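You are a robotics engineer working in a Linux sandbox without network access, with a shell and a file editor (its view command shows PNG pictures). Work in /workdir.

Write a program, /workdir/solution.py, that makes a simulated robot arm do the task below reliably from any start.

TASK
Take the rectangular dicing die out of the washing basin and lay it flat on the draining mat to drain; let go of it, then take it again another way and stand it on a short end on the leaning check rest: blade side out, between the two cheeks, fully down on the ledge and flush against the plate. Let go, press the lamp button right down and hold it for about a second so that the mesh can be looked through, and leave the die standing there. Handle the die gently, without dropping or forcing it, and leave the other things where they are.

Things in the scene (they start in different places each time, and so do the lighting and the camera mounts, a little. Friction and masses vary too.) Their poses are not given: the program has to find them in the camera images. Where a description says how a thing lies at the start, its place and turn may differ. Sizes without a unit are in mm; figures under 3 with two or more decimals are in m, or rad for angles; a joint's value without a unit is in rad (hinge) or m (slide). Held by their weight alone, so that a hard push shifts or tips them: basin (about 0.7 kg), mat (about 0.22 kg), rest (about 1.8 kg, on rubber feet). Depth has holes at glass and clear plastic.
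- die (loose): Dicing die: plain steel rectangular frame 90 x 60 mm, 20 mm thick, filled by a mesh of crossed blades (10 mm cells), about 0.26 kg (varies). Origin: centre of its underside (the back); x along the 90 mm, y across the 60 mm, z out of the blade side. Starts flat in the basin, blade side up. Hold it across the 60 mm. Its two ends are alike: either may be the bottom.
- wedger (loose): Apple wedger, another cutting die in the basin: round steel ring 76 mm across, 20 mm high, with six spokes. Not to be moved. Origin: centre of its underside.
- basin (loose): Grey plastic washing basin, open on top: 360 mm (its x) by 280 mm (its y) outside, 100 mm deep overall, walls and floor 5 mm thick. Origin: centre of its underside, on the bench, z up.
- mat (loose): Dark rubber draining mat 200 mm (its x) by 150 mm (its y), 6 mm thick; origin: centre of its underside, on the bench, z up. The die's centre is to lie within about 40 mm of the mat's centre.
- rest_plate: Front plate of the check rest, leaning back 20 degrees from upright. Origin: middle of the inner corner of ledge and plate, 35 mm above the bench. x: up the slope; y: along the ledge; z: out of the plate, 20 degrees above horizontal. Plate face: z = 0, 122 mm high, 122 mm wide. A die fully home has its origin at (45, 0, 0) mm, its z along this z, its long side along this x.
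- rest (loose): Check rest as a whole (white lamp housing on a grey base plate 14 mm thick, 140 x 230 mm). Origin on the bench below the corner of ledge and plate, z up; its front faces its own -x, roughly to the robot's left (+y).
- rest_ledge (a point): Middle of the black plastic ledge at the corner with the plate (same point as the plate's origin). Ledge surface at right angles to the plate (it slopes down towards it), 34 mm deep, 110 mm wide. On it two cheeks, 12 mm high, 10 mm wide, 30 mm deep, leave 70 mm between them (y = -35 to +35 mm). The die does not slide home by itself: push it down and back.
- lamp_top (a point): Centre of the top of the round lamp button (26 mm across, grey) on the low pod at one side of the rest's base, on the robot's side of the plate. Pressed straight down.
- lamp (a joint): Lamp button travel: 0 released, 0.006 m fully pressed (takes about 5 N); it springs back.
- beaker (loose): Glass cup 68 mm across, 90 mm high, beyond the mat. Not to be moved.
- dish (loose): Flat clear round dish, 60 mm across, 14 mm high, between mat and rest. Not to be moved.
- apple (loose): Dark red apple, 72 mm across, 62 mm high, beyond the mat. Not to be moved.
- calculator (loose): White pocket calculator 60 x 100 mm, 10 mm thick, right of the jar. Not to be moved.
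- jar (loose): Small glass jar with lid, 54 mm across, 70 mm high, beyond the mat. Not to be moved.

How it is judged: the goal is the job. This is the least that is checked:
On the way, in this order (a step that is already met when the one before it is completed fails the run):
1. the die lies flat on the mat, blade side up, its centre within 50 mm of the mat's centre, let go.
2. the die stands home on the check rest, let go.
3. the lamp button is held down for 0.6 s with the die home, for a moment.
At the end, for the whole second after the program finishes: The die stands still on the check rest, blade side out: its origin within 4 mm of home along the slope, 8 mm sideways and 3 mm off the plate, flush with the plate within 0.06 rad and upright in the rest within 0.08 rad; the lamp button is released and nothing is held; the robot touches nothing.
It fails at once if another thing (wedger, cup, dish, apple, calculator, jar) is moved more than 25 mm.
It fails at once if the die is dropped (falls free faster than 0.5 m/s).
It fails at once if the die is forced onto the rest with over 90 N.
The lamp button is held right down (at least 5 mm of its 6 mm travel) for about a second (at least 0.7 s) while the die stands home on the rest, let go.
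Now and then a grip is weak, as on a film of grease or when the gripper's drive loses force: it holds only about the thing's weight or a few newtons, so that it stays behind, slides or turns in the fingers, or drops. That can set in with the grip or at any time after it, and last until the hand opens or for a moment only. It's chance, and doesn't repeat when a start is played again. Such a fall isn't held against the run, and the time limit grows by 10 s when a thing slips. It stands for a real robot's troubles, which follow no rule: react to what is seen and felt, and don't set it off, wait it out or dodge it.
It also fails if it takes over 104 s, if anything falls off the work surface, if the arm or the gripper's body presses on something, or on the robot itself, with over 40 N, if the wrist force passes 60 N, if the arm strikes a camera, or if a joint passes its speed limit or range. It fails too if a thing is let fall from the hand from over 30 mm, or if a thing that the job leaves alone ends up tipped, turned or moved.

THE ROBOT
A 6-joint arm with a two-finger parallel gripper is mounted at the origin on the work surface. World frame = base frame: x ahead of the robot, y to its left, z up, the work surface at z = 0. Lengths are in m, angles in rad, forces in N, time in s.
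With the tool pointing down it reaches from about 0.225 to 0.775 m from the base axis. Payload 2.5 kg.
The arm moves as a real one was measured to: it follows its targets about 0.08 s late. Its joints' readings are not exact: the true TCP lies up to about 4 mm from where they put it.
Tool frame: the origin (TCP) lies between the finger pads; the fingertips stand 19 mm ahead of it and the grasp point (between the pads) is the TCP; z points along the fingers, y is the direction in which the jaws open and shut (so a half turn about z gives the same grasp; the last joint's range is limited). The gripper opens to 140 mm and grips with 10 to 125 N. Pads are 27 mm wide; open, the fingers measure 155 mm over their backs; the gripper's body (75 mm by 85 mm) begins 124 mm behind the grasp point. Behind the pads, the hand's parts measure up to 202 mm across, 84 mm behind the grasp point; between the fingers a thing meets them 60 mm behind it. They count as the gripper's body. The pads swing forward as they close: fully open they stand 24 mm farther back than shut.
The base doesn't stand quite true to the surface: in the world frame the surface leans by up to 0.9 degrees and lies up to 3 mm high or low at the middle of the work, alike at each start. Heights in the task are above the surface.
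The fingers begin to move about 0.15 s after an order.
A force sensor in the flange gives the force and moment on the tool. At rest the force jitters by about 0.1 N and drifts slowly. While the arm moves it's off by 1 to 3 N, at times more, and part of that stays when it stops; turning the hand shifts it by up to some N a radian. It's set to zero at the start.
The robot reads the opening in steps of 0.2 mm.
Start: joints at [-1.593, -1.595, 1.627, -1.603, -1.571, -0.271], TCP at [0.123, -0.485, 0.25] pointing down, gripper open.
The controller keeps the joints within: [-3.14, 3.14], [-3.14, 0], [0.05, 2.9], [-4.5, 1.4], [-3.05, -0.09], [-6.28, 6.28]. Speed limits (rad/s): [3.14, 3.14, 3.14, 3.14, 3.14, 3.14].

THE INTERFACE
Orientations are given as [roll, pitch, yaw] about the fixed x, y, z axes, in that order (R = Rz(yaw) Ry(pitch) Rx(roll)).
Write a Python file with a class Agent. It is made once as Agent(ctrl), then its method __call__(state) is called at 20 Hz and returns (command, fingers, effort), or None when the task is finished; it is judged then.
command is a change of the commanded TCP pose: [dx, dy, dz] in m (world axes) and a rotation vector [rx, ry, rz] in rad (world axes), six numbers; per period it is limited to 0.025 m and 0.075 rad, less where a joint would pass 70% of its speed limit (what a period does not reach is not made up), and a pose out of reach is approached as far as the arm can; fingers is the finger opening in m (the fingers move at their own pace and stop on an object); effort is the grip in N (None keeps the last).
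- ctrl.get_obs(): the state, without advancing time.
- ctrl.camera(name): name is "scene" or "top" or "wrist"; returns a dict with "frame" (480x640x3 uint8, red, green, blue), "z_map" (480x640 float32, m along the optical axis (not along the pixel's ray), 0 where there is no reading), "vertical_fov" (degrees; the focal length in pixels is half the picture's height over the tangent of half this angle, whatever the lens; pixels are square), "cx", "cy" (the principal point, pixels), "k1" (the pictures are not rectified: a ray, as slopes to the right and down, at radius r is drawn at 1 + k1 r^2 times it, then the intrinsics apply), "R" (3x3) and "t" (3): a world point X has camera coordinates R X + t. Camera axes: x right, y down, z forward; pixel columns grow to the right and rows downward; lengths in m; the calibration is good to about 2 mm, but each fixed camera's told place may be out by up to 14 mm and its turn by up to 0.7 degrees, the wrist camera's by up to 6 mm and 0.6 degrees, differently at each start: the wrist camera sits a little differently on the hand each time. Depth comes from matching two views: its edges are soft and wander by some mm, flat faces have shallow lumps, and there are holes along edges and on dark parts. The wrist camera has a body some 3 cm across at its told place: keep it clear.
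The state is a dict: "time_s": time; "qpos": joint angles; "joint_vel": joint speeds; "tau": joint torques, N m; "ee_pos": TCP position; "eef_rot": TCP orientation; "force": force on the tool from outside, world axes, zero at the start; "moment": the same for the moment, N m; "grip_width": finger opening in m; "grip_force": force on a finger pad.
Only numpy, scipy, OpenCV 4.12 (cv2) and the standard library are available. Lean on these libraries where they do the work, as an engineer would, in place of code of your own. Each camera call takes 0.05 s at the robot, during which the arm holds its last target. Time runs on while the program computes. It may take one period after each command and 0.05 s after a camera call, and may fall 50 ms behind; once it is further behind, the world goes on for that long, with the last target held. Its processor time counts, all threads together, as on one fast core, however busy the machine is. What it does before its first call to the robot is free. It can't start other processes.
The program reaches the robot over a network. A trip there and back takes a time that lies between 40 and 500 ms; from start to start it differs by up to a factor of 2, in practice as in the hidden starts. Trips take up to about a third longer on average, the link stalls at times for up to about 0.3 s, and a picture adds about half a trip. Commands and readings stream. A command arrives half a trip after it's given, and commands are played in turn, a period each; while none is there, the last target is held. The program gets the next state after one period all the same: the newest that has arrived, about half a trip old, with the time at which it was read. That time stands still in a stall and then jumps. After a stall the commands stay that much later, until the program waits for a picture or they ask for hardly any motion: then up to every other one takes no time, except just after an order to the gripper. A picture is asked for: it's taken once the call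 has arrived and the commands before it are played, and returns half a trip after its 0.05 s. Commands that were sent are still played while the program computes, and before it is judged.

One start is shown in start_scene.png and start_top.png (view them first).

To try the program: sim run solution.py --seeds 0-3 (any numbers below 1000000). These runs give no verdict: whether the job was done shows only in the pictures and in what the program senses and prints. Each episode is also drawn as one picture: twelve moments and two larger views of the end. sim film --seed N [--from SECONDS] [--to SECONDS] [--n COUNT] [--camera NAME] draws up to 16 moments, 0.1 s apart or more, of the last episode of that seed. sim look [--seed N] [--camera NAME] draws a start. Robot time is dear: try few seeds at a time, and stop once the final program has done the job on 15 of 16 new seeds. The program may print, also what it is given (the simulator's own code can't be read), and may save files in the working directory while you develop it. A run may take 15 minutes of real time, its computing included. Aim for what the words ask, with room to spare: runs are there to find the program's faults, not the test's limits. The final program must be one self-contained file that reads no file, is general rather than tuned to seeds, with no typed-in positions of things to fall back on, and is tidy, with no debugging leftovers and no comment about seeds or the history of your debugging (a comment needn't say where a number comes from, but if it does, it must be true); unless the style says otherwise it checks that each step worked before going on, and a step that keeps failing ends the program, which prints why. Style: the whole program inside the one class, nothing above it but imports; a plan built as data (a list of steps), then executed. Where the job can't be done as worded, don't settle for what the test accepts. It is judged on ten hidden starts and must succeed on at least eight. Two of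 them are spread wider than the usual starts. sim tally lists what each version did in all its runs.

View /workdir/start_scene.png

View /workdir/start_top.png

```bash
cd /workdir; ls -la; sim --help; sim run --help; sim look --help; sim film --help; nproc; python3 -c "import sys,numpy,scipy,cv2;print(sys.version,numpy.__version__,scipy.__version__,cv2.__version__)"; python3 -c "import matplotlib"
```

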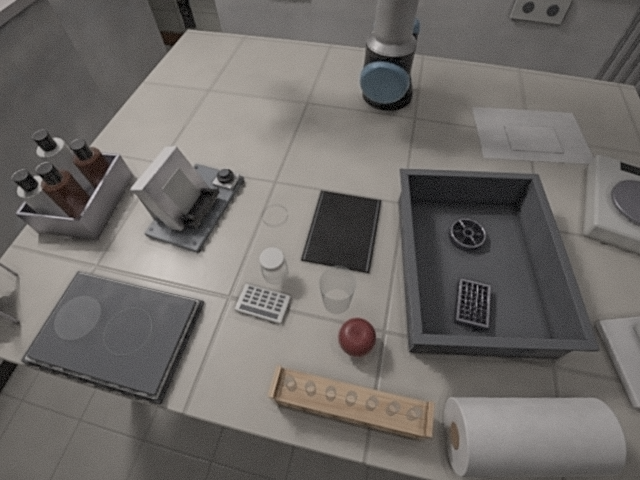

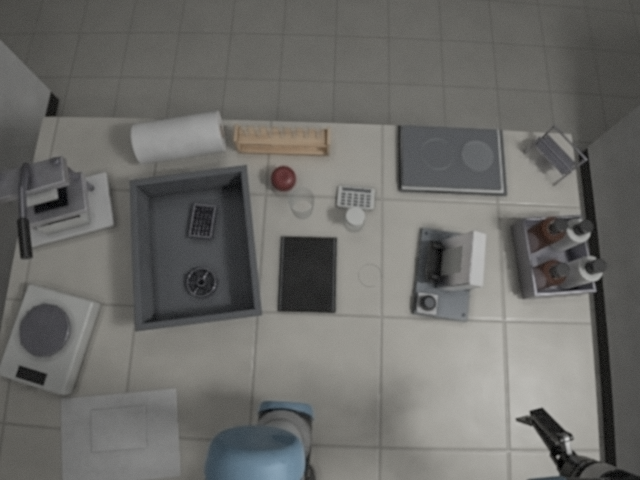

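```text
total 796
drwxr-xr-x  3 agent agent   4096 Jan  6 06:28 .
drwxr-xr-x 23 root  root    4096 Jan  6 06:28 ..
drwxr-xr-x  2 agent agent   4096 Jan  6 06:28 pics
-rw-r--r--  1 agent agent 446204 Jan  1  1970 start_scene.png
-rw-r--r--  1 agent agent 352562 Jan  1  1970 start_top.png
usage: sim [-h] {run,look,film,tally} ...

positional arguments:
  {run,look,film,tally}

options:
  -h, --help            show this help message and exit
usage: sim run [-h] [--seeds SEEDS] [--film] program

positional arguments:
  program

options:
  -h, --help     show this help message and exit
  --seeds SEEDS
  --film
usage: sim look [-h] [--seed SEED] [--camera CAMERA]

options:
  -h, --help       show this help message and exit
  --seed SEED
  --camera CAMERA
usage: sim film [-h] [--seed SEED] [--from START] [--to STOP] [--n N]
                [--camera CAMERA]

options:
  -h, --help       show this help message and exit
  --seed SEED
  --from START
  --to STOP
  --n N
  --camera CAMERA
4
3.13.15 (main, Aug  5 2026, 12:25:43) [GCC 15.3.0] 2.3.5 1.16.1 4.12.0
Traceback (most recent call last):
  File "<string>", line 1, in <module>
    import matplotlib
ModuleNotFoundError: No module named 'matplotlib'
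```

```bash
cd /workdir; mkdir -p data; cat > probe0.py <<'E'
import numpy as np, pickle, os, time
class Agent:
    def __init__(s, ctrl):
        s.c=ctrl
    def __call__(s, st):
        d={'st':st}
        for n in ('scene','top','wrist'):
            d[n]=s.c.camera(n)
            print(n, s.c.get_obs()['time_s'], {k:v for k,v in d[n].items() if k not in('frame','z_map')})
        print(st)
        i=len([f for f in os.listdir('/workdir/data') if f.startswith('s')])
        pickle.dump(d,open('/workdir/data/s%d_%d.pkl'%(i,int(time.time()*1000)%100000),'wb'))
        return None
E
time sim run probe0.py --seeds 0-0; ls data pics; sim tally
```

```text
seed 0: ran (1.92 s)
  peaks (forces smoothed over 0.04 s; joint_speed as a share of its limit): {'wrist_N': 0.03, 'joint_speed': 0.0}
  printed:
    scene 0.1417 {'vertical_fov': 67.39912987897324, 'cx': 323.0573964970205, 'cy': 234.05986201945544, 'k1': -0.04671855755102365, 'R': array([[-0.18223178,  0.98323858,  0.00578544],
           [ 0.8245682 ,  0.15602396, -0.54382333],
           [-0.53561075, -0.0943314 , -0.83917979]]), 't': array([ 0.16103054, -0.41731236,  1.10055697])}
    top 0.3833 {'vertical_fov': 55.35134850190127, 'cx': 315.71867108049724, 'cy': 240.75292785367313, 'k1': -0.07899245296031251, 'R': array([[ 0.01605088, -0.99982788,  0.00930527],
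           [-0.97597516, -0.01768906, -0.21716256],
           [ 0.21728979, -0.00559607, -0.9760911 ]]), 't': array([-0.066701  ,  0.56739098,  1.09131338])}
    wrist 0.575 {'vertical_fov': 67.99356317914854, 'cx': 318.08644352964023, 'cy': 238.48413101491423, 'k1': -0.05340261458727607, 'R': array([[-0.96926618, -0.24601172,  0.00114268],
           [-0.24022872,  0.94746262,  0.21119836],
           [-0.05303992,  0.20443292, -0.97744255]]), 't': array([0.02089913, 0.46201174, 0.56509321])}
    {'time_s': 0.0, 'qpos': array([-1.5933  , -1.5945  ,  1.6272  , -1.6035  , -1.5708  , -0.271308]), 'joint_vel': array([ 0.00132352, -0.00047533, -0.00188395, -0.00118723, -0.00121353,
           -0.00068647]), 'tau': array([ 1.53569955e-01, -2.28498468e+01, -2.36888802e+01, -2.68772750e+00,
            3.01841732e-03,  2.11499913e-02]), 'ee_pos': array([ 0.12312536, -0.48461175,  0.25019886]), 'eef_rot': array([ 3.14158813e+00, -2.55445470e-06, -1.32199200e+00]), 'force': array([0., 0., 0.]), 'moment': array([-4.76335004e-05, -6.70218568e-04,  4.05422182e-04]), 'grip_force': 0.0, 'grip_width': 0.14007}
1 run
data:
s0_14745.pkl

pics:
version 1, probe0.py: 1 runs, on seeds 0; peak wrist force 0 N, highest fall 0 mm, largest shift of a thing to be left alone 0 mm
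The program as it stands hasn't run.

real	0m8.456s
user	0m0.045s
sys	0m0.012s
```

```bash
cd /workdir; sim run probe0.py --seeds 1-7 | grep -E "seed|wrist 0"; ls data pics; cat > view0.py <<'E'
import pickle,glob,cv2,numpy as np
fs=sorted(glob.glob('data/s*.pkl'))
ims=[pickle.load(open(f,'rb'))['top']['frame'][...,::-1] for f in fs]
cv2.imwrite('pics/tops.png',np.vstack([np.hstack(ims[i:i+3]) if i<6 else np.hstack(ims[6:8]+[pickle.load(open(fs[0],'rb'))['wrist']['frame'][...,::-1]]) for i in (0,3,6)]))
E
python3 view0.py
```

View /workdir/pics/tops.png

```text
seed 1: ran (2.06 s)
    wrist 0.6917 {'vertical_fov': 67.99356317914854, 'cx': 318.08644352964023, 'cy': 238.48413101491423, 'k1': -0.05340261458727607, 'R': array([[-0.96926621, -0.24601162,  0.00114286],
seed 2: ran (1.98 s)
    wrist 0.625 {'vertical_fov': 67.99356317914854, 'cx': 318.08644352964023, 'cy': 238.48413101491423, 'k1': -0.05340261458727607, 'R': array([[-0.9692661 , -0.24601204,  0.00114264],
seed 3: ran (1.85 s)
    wrist 0.5083 {'vertical_fov': 67.99356317914854, 'cx': 318.08644352964023, 'cy': 238.48413101491423, 'k1': -0.05340261458727607, 'R': array([[-0.96926614, -0.24601188,  0.0011427 ],
seed 4: ran (1.97 s)
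    wrist 0.6 {'vertical_fov': 67.99356317914854, 'cx': 318.08644352964023, 'cy': 238.48413101491423, 'k1': -0.05340261458727607, 'R': array([[-0.96926614, -0.2460119 ,  0.00114265],
seed 5: ran (2.03 s)
    wrist 0.675 {'vertical_fov': 67.99356317914854, 'cx': 318.08644352964023, 'cy': 238.48413101491423, 'k1': -0.05340261458727607, 'R': array([[-0.96926614, -0.24601187,  0.00114279],
seed 6: ran (2.22 s)
    wrist 0.8333 {'vertical_fov': 67.99356317914854, 'cx': 318.08644352964023, 'cy': 238.48413101491423, 'k1': -0.05340261458727607, 'R': array([[-0.96926614, -0.24601186,  0.0011427 ],
seed 7: ran (1.92 s)
    wrist 0.5667 {'vertical_fov': 67.99356317914854, 'cx': 318.08644352964023, 'cy': 238.48413101491423, 'k1': -0.05340261458727607, 'R': array([[-0.96926614, -0.24601189,  0.00114278],
data:
s0_14745.pkl
s1_34024.pkl
s2_34080.pkl
s3_34137.pkl
s4_34174.pkl
s5_43041.pkl
s6_43175.pkl
s7_43381.pkl

pics:
```

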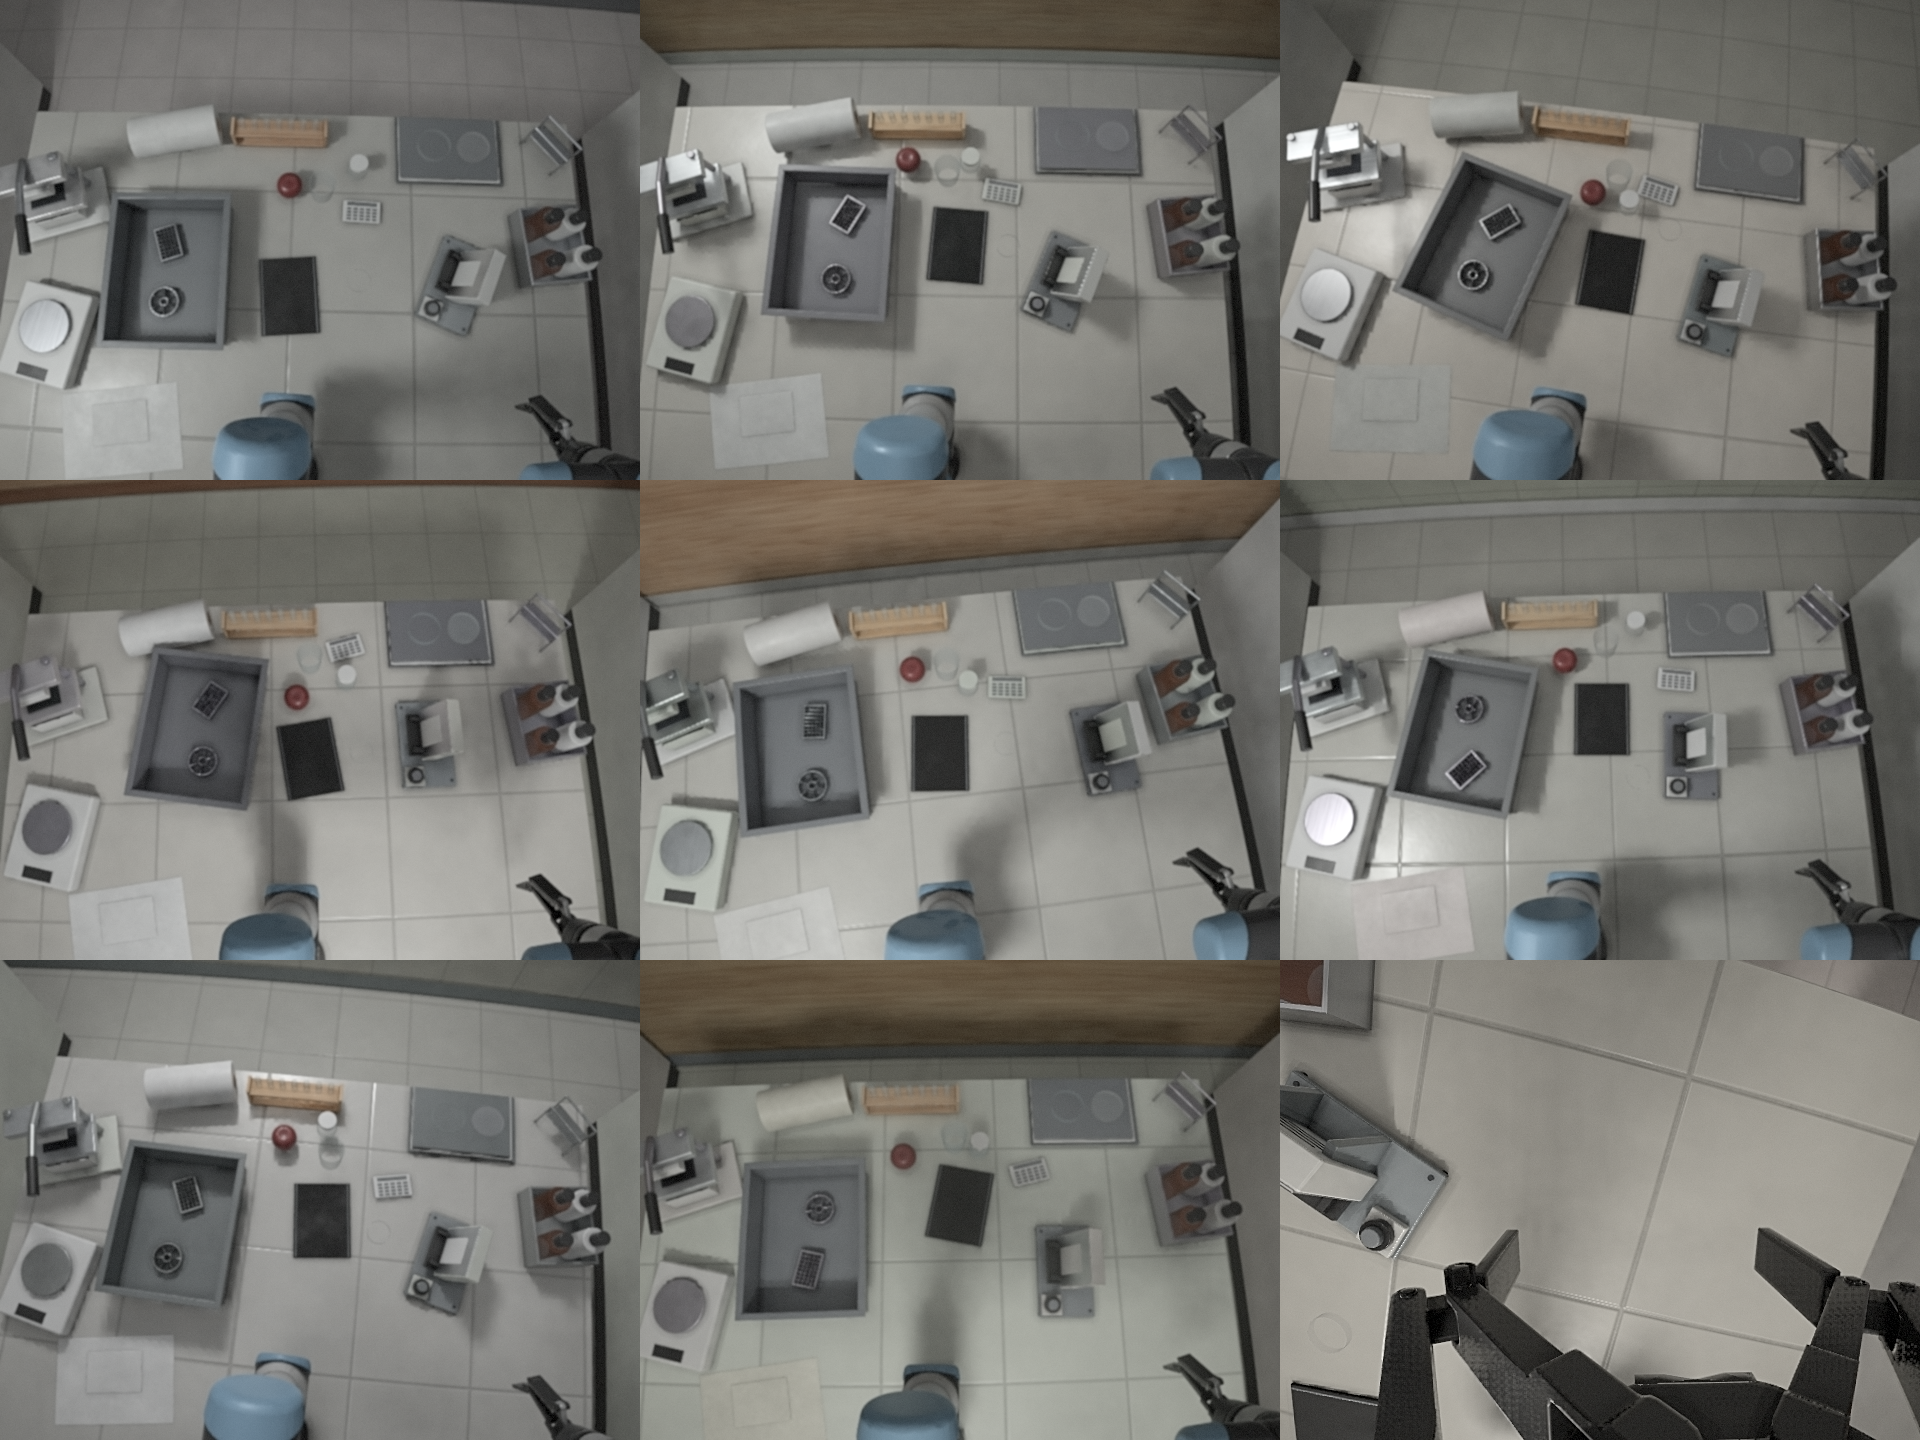

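```bash
cd /workdir; cat > lib.py <<'E'
import pickle,glob,cv2,numpy as np
from scipy.spatial.transform import Rotation as Rot
def rays(c):
    f=240/np.tan(np.radians(c['vertical_fov'])/2)
    u,v=np.meshgrid(np.arange(640.),np.arange(480.))
    d=np.stack([(u-c['cx'])/f,(v-c['cy'])/f],-1); r=d.copy()
    for _ in range(6): r=d/(1+c['k1']*(r**2).sum(-1,keepdims=True))
    return np.dstack([r,np.ones((480,640))])
def cloud(c):
    P=rays(c)*c['z_map'][...,None]
    return (P-c['t'])@c['R'], c['z_map']>0
def proj(c,X):
    f=240/np.tan(np.radians(c['vertical_fov'])/2)
    p=X@c['R'].T+c['t']; r=p[...,:2]/p[...,2:]
    r=r*(1+c['k1']*(r**2).sum(-1,keepdims=True))
    return r*f+[c['cx'],c['cy']]
def hcol(z,lo,hi,ok):
    im=cv2.applyColorMap(np.clip((z-lo)/(hi-lo)*255,0,255).astype(np.uint8),cv2.COLORMAP_TURBO); im[~ok]=0; return im
E
cat > v1.py <<'E'
from lib import *
fs=sorted(glob.glob('data/s*.pkl'))
rows=[]
for f in fs[:2]:
    d=pickle.load(open(f,'rb')); r=[]
    for n in('top','scene','wrist'):
        P,ok=cloud(d[n]); r.append(hcol(P[...,2],-.02,.16,ok))
    rows.append(np.hstack(r))
cv2.imwrite('pics/h.png',np.vstack(rows))
for f in fs:
    d=pickle.load(open(f,'rb')); st=d['st']; R=Rot.from_euler('xyz',st['eef_rot']).as_matrix()
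    c=d['wrist']; print(R.T@(-c['R'].T@c['t']-st['ee_pos']), [(-d[n]['R'].T@d[n]['t']).round(3) for n in('top','scene')])
print(R.T@c['R'].T)
E
python3 v1.py
```

View /workdir/pics/h.png

```text
[ 0.07093432 -0.02127969 -0.2045472 ] [array([ 0.318, -0.051,  1.189]), array([0.963, 0.011, 0.696])]
[ 0.07093613 -0.02128169 -0.2045443 ] [array([ 0.34 , -0.062,  1.206]), array([0.952, 0.045, 0.683])]
[ 0.0709396  -0.02128872 -0.20453595] [array([ 0.312, -0.059,  1.175]), array([0.933, 0.043, 0.682])]
[ 0.07093246 -0.02128142 -0.20454256] [array([ 0.325, -0.057,  1.185]), array([0.975, 0.033, 0.685])]
[ 0.07093444 -0.02128255 -0.20454272] [array([ 0.307, -0.027,  1.164]), array([0.951, 0.034, 0.688])]
[ 0.07093998 -0.02128656 -0.20453903] [array([ 0.315, -0.05 ,  1.195]), array([0.979, 0.037, 0.689])]
[ 0.07093207 -0.02128217 -0.20453888] [array([ 0.29 , -0.052,  1.175]), array([0.936, 0.023, 0.666])]
[ 0.0709349  -0.02128246 -0.20454372] [array([ 0.303, -0.044,  1.167]), array([0.967, 0.045, 0.699])]
[[-2.28659375e-04 -9.77442574e-01 -2.11201235e-01]
 [ 9.99999326e-01 -4.63886251e-04  1.06421229e-03]
 [-1.13817975e-03 -2.11200850e-01  9.77442022e-01]]
```

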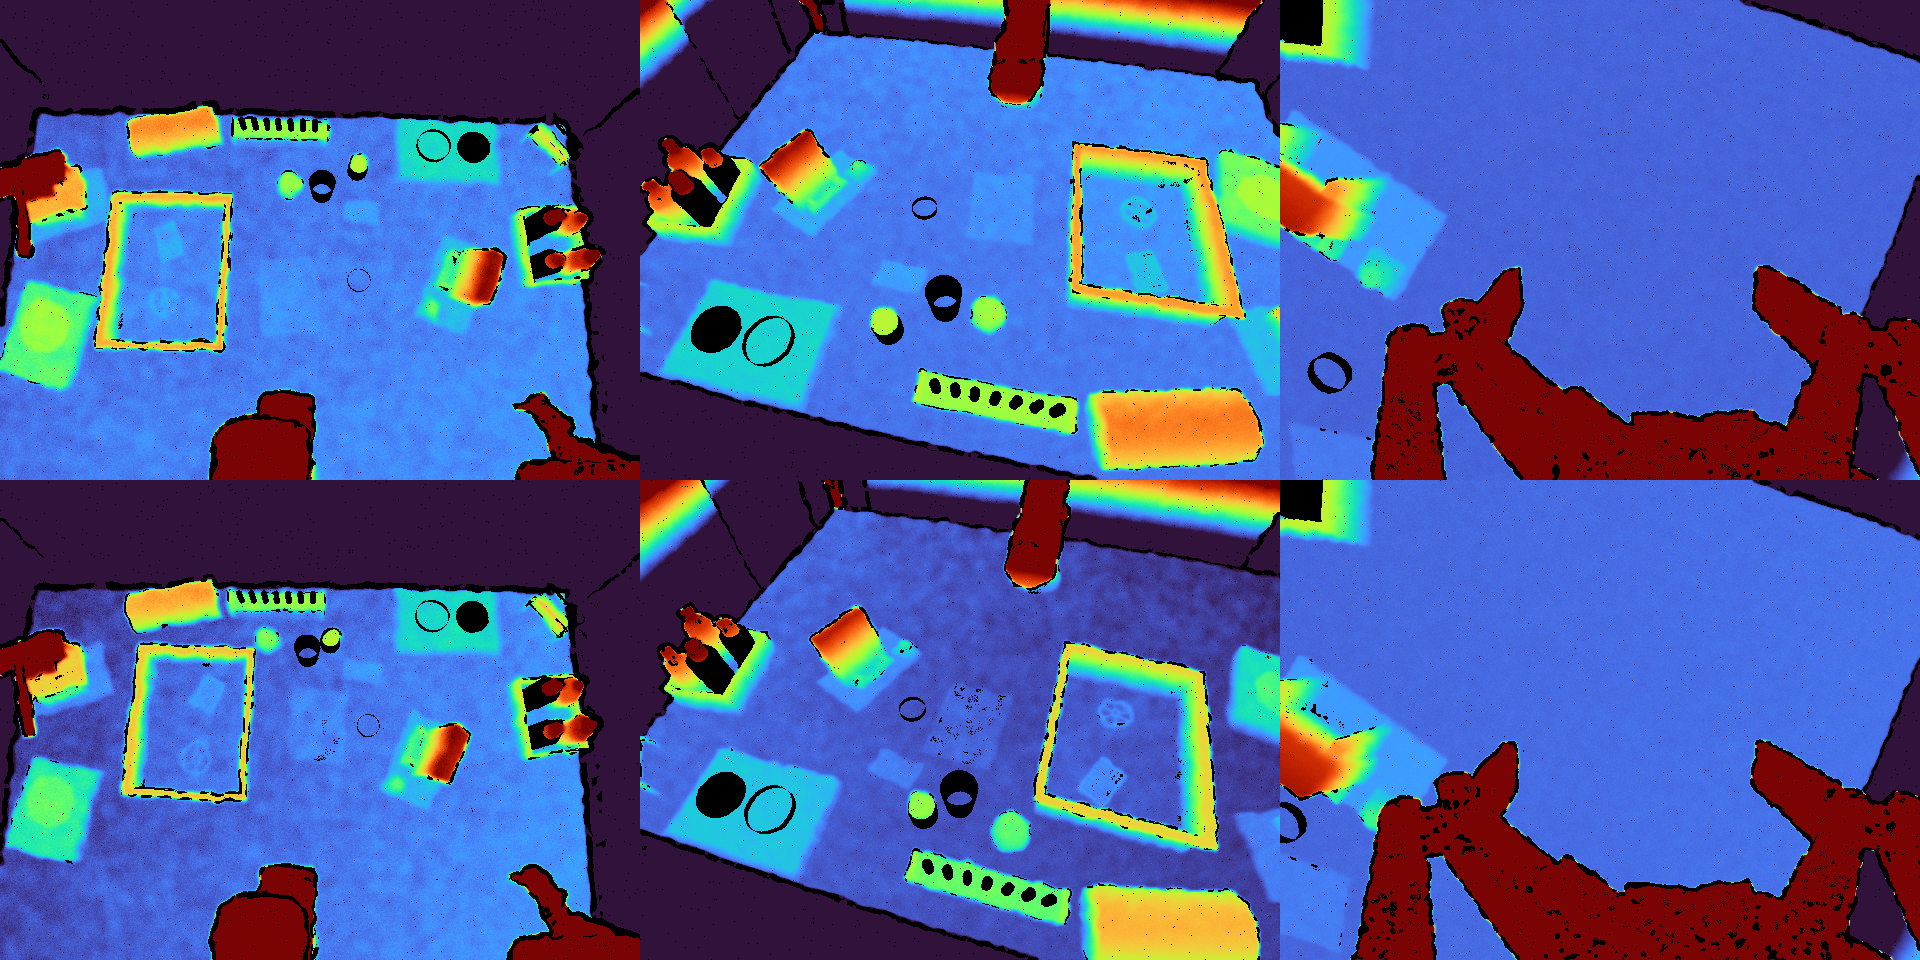

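```bash
cd /workdir; cat > v2.py <<'E'
from lib import *
d=pickle.load(open(sorted(glob.glob('data/s*.pkl'))[0],'rb'))
P,ok=cloud(d['top'])
for n,(u,v) in dict(die=(170,243),wed=(165,301),mat=(289,296),ledge=(445,272),btn=(432,307)).items(): print(n,P[v,u])
E
python3 v2.py
```

```text
die [0.56514649 0.32582588 0.01910537]
wed [0.4128072  0.32546634 0.0218015 ]
mat [0.43297323 0.00890837 0.01361848]
ledge [ 0.49575719 -0.38559449  0.05187441]
btn [ 0.40671815 -0.34752665  0.05805992]
```

```bash
cd /workdir; cat > probe1.py <<'E'
import numpy as np, pickle, os, time
from scipy.spatial.transform import Rotation as Rot
def tool(yaw,tilt=0):
    # tilt>0: fingers point toward tool-x side
    return Rot.from_euler('z',yaw)*Rot.from_euler('y',-tilt)*Rot.from_euler('x',np.pi)
class Agent:
    def __init__(s, ctrl):
        s.c=ctrl; s.g=None; s.w=.14; s.e=40; s.log=[]; s.pics={}
    def __call__(s, st):
        s.st=st
        if s.g is None:
            s.p=st['ee_pos'].copy(); s.R=Rot.from_euler('xyz',st['eef_rot']); s.g=s.run()
        c=next(s.g,None)
        s.log.append((st,s.p.copy(),s.R.as_rotvec(),s.w))
        if c is None:
            pickle.dump((s.log,s.pics),open('/workdir/data/p1.pkl','wb')); return None
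        return c,s.w,s.e
    def move(s,p,R,v=.35,w=1.0):
        p=np.array(p); d=p-s.p; r=(R*s.R.inv()).as_rotvec()
        n=int(max(np.linalg.norm(d)/v,np.linalg.norm(r)/w,.3)*1.5*20)+1
        t=np.arange(n+1)/n; k=np.diff(3*t*t-2*t**3)
        for a in k:
            s.p=s.p+a*d; s.R=Rot.from_rotvec(a*r)*s.R
            yield np.r_[a*d,a*r]
    def wait(s,n):
        for _ in range(n): yield np.zeros(6)
    def pic(s,n):
        yield from s.wait(10)
        s.pics[n]=(s.c.camera('wrist'),s.st)
        print(n,s.st['time_s'],(s.st['ee_pos']-s.p).round(5),(Rot.from_euler('xyz',s.st['eef_rot'])*s.R.inv()).as_rotvec().round(4),s.st['qpos'].round(2),s.st['force'].round(2))
    def run(s):
        f=np.array([np.sin(.3),np.cos(.3),0]); L=np.array([.496,-.39,.035]); yf=np.pi/2-.3
        yield from s.move([.46,-.33,.22],tool(0)); yield from s.pic('rest_top')
        yield from s.move(L+f*.08+[0,0,.13],tool(yf,-.55)); yield from s.pic('rest_front')
        s.w=.085
        yield from s.move(L+f*.03+[0,0,.09],tool(yf,-.55)); yield from s.pic('rest_near')
        s.w=0
        yield from s.move([.405,-.35,.2],tool(yf)); yield from s.move([.405,-.35,.12],tool(yf)); yield from s.pic('btn')
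        s.w=.085
        yield from s.move([.405,-.35,.2],tool(yf))
        yield from s.move([.43,0,.15],tool(0)); yield from s.pic('mat')
        yield from s.move([.52,.325,.17],tool(0)); yield from s.pic('die_hi')
        yield from s.move([.56,.325,.075],tool(.2)); yield from s.pic('die_lo')
E
sim run probe1.py --seeds 0-0; cat > v3.py <<'E'
from lib import *
log,pics=pickle.load(open('data/p1.pkl','rb'))
ims=[c['frame'][...,::-1] for c,s in pics.values()]
c=pics['rest_front'][0]; P,ok=cloud(c); ims.append(hcol(P[...,2],0,.16,ok))
c=pics['die_lo'][0]; P,ok=cloud(c); ims.append(hcol(P[...,2],0,.04,ok))
cv2.imwrite('pics/a.png',np.vstack([np.hstack(ims[i:i+3]) for i in(0,3,6)]))
E
python3 v3.py; ls pics
```

View /workdir/pics/a.png

```text
seed 0: ran (16.64 s)
  peaks (forces smoothed over 0.04 s; joint_speed as a share of its limit): {'wrist_N': 2.27, 'joint_speed': 0.47}
  printed:
    rest_top 2.4583 [ 0.e+00 -0.e+00 -1.e-05] [ 0.  0. -0.] [-0.86 -1.43  1.53 -1.67 -1.57 -0.86] [-9.51 -4.31 -0.91]
    rest_front 5.2917 [-0.  0. -0.] [ 0.  0. -0.] [-0.49 -1.31  1.68 -2.06 -2.11 -1.79] [ -7.69 -13.67   3.86]
    rest_near 6.4917 [-0.e+00 -1.e-05 -1.e-05] [-0.  0. -0.] [-0.57 -1.26  1.75 -2.22 -2.1  -1.89] [ -6.65 -13.47   3.7 ]
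    btn 8.5417 [ 0. -0. -0.] [ 0. -0. -0.] [-0.97 -1.45  1.81 -1.94 -1.57 -2.24] [ -7.65 -14.49   0.49]
    mat 11.7 [ 0.e+00  1.e-05 -0.e+00] [-0. -0.  0.] [-0.32 -1.73  2.01 -1.85 -1.57 -0.32] [-9.38 -4.67 -0.67]
    die_hi 13.8833 [-0.e+00  0.e+00 -1.e-05] [-0.  0.  0.] [ 0.34 -1.3   1.5  -1.77 -1.57  0.34] [-9.09 -4.9  -0.51]
    die_lo 15.0833 [ 0.e+00  0.e+00 -1.e-05] [-0.  0. -0.] [ 0.32 -1.15  1.55 -1.97 -1.57  0.12] [-10.02  -5.99   0.06]
seed 0 drawn, picture: /workdir/pics/film_9_0.png
1 run
a.png
film_9_0.png
h.png
tops.png
```

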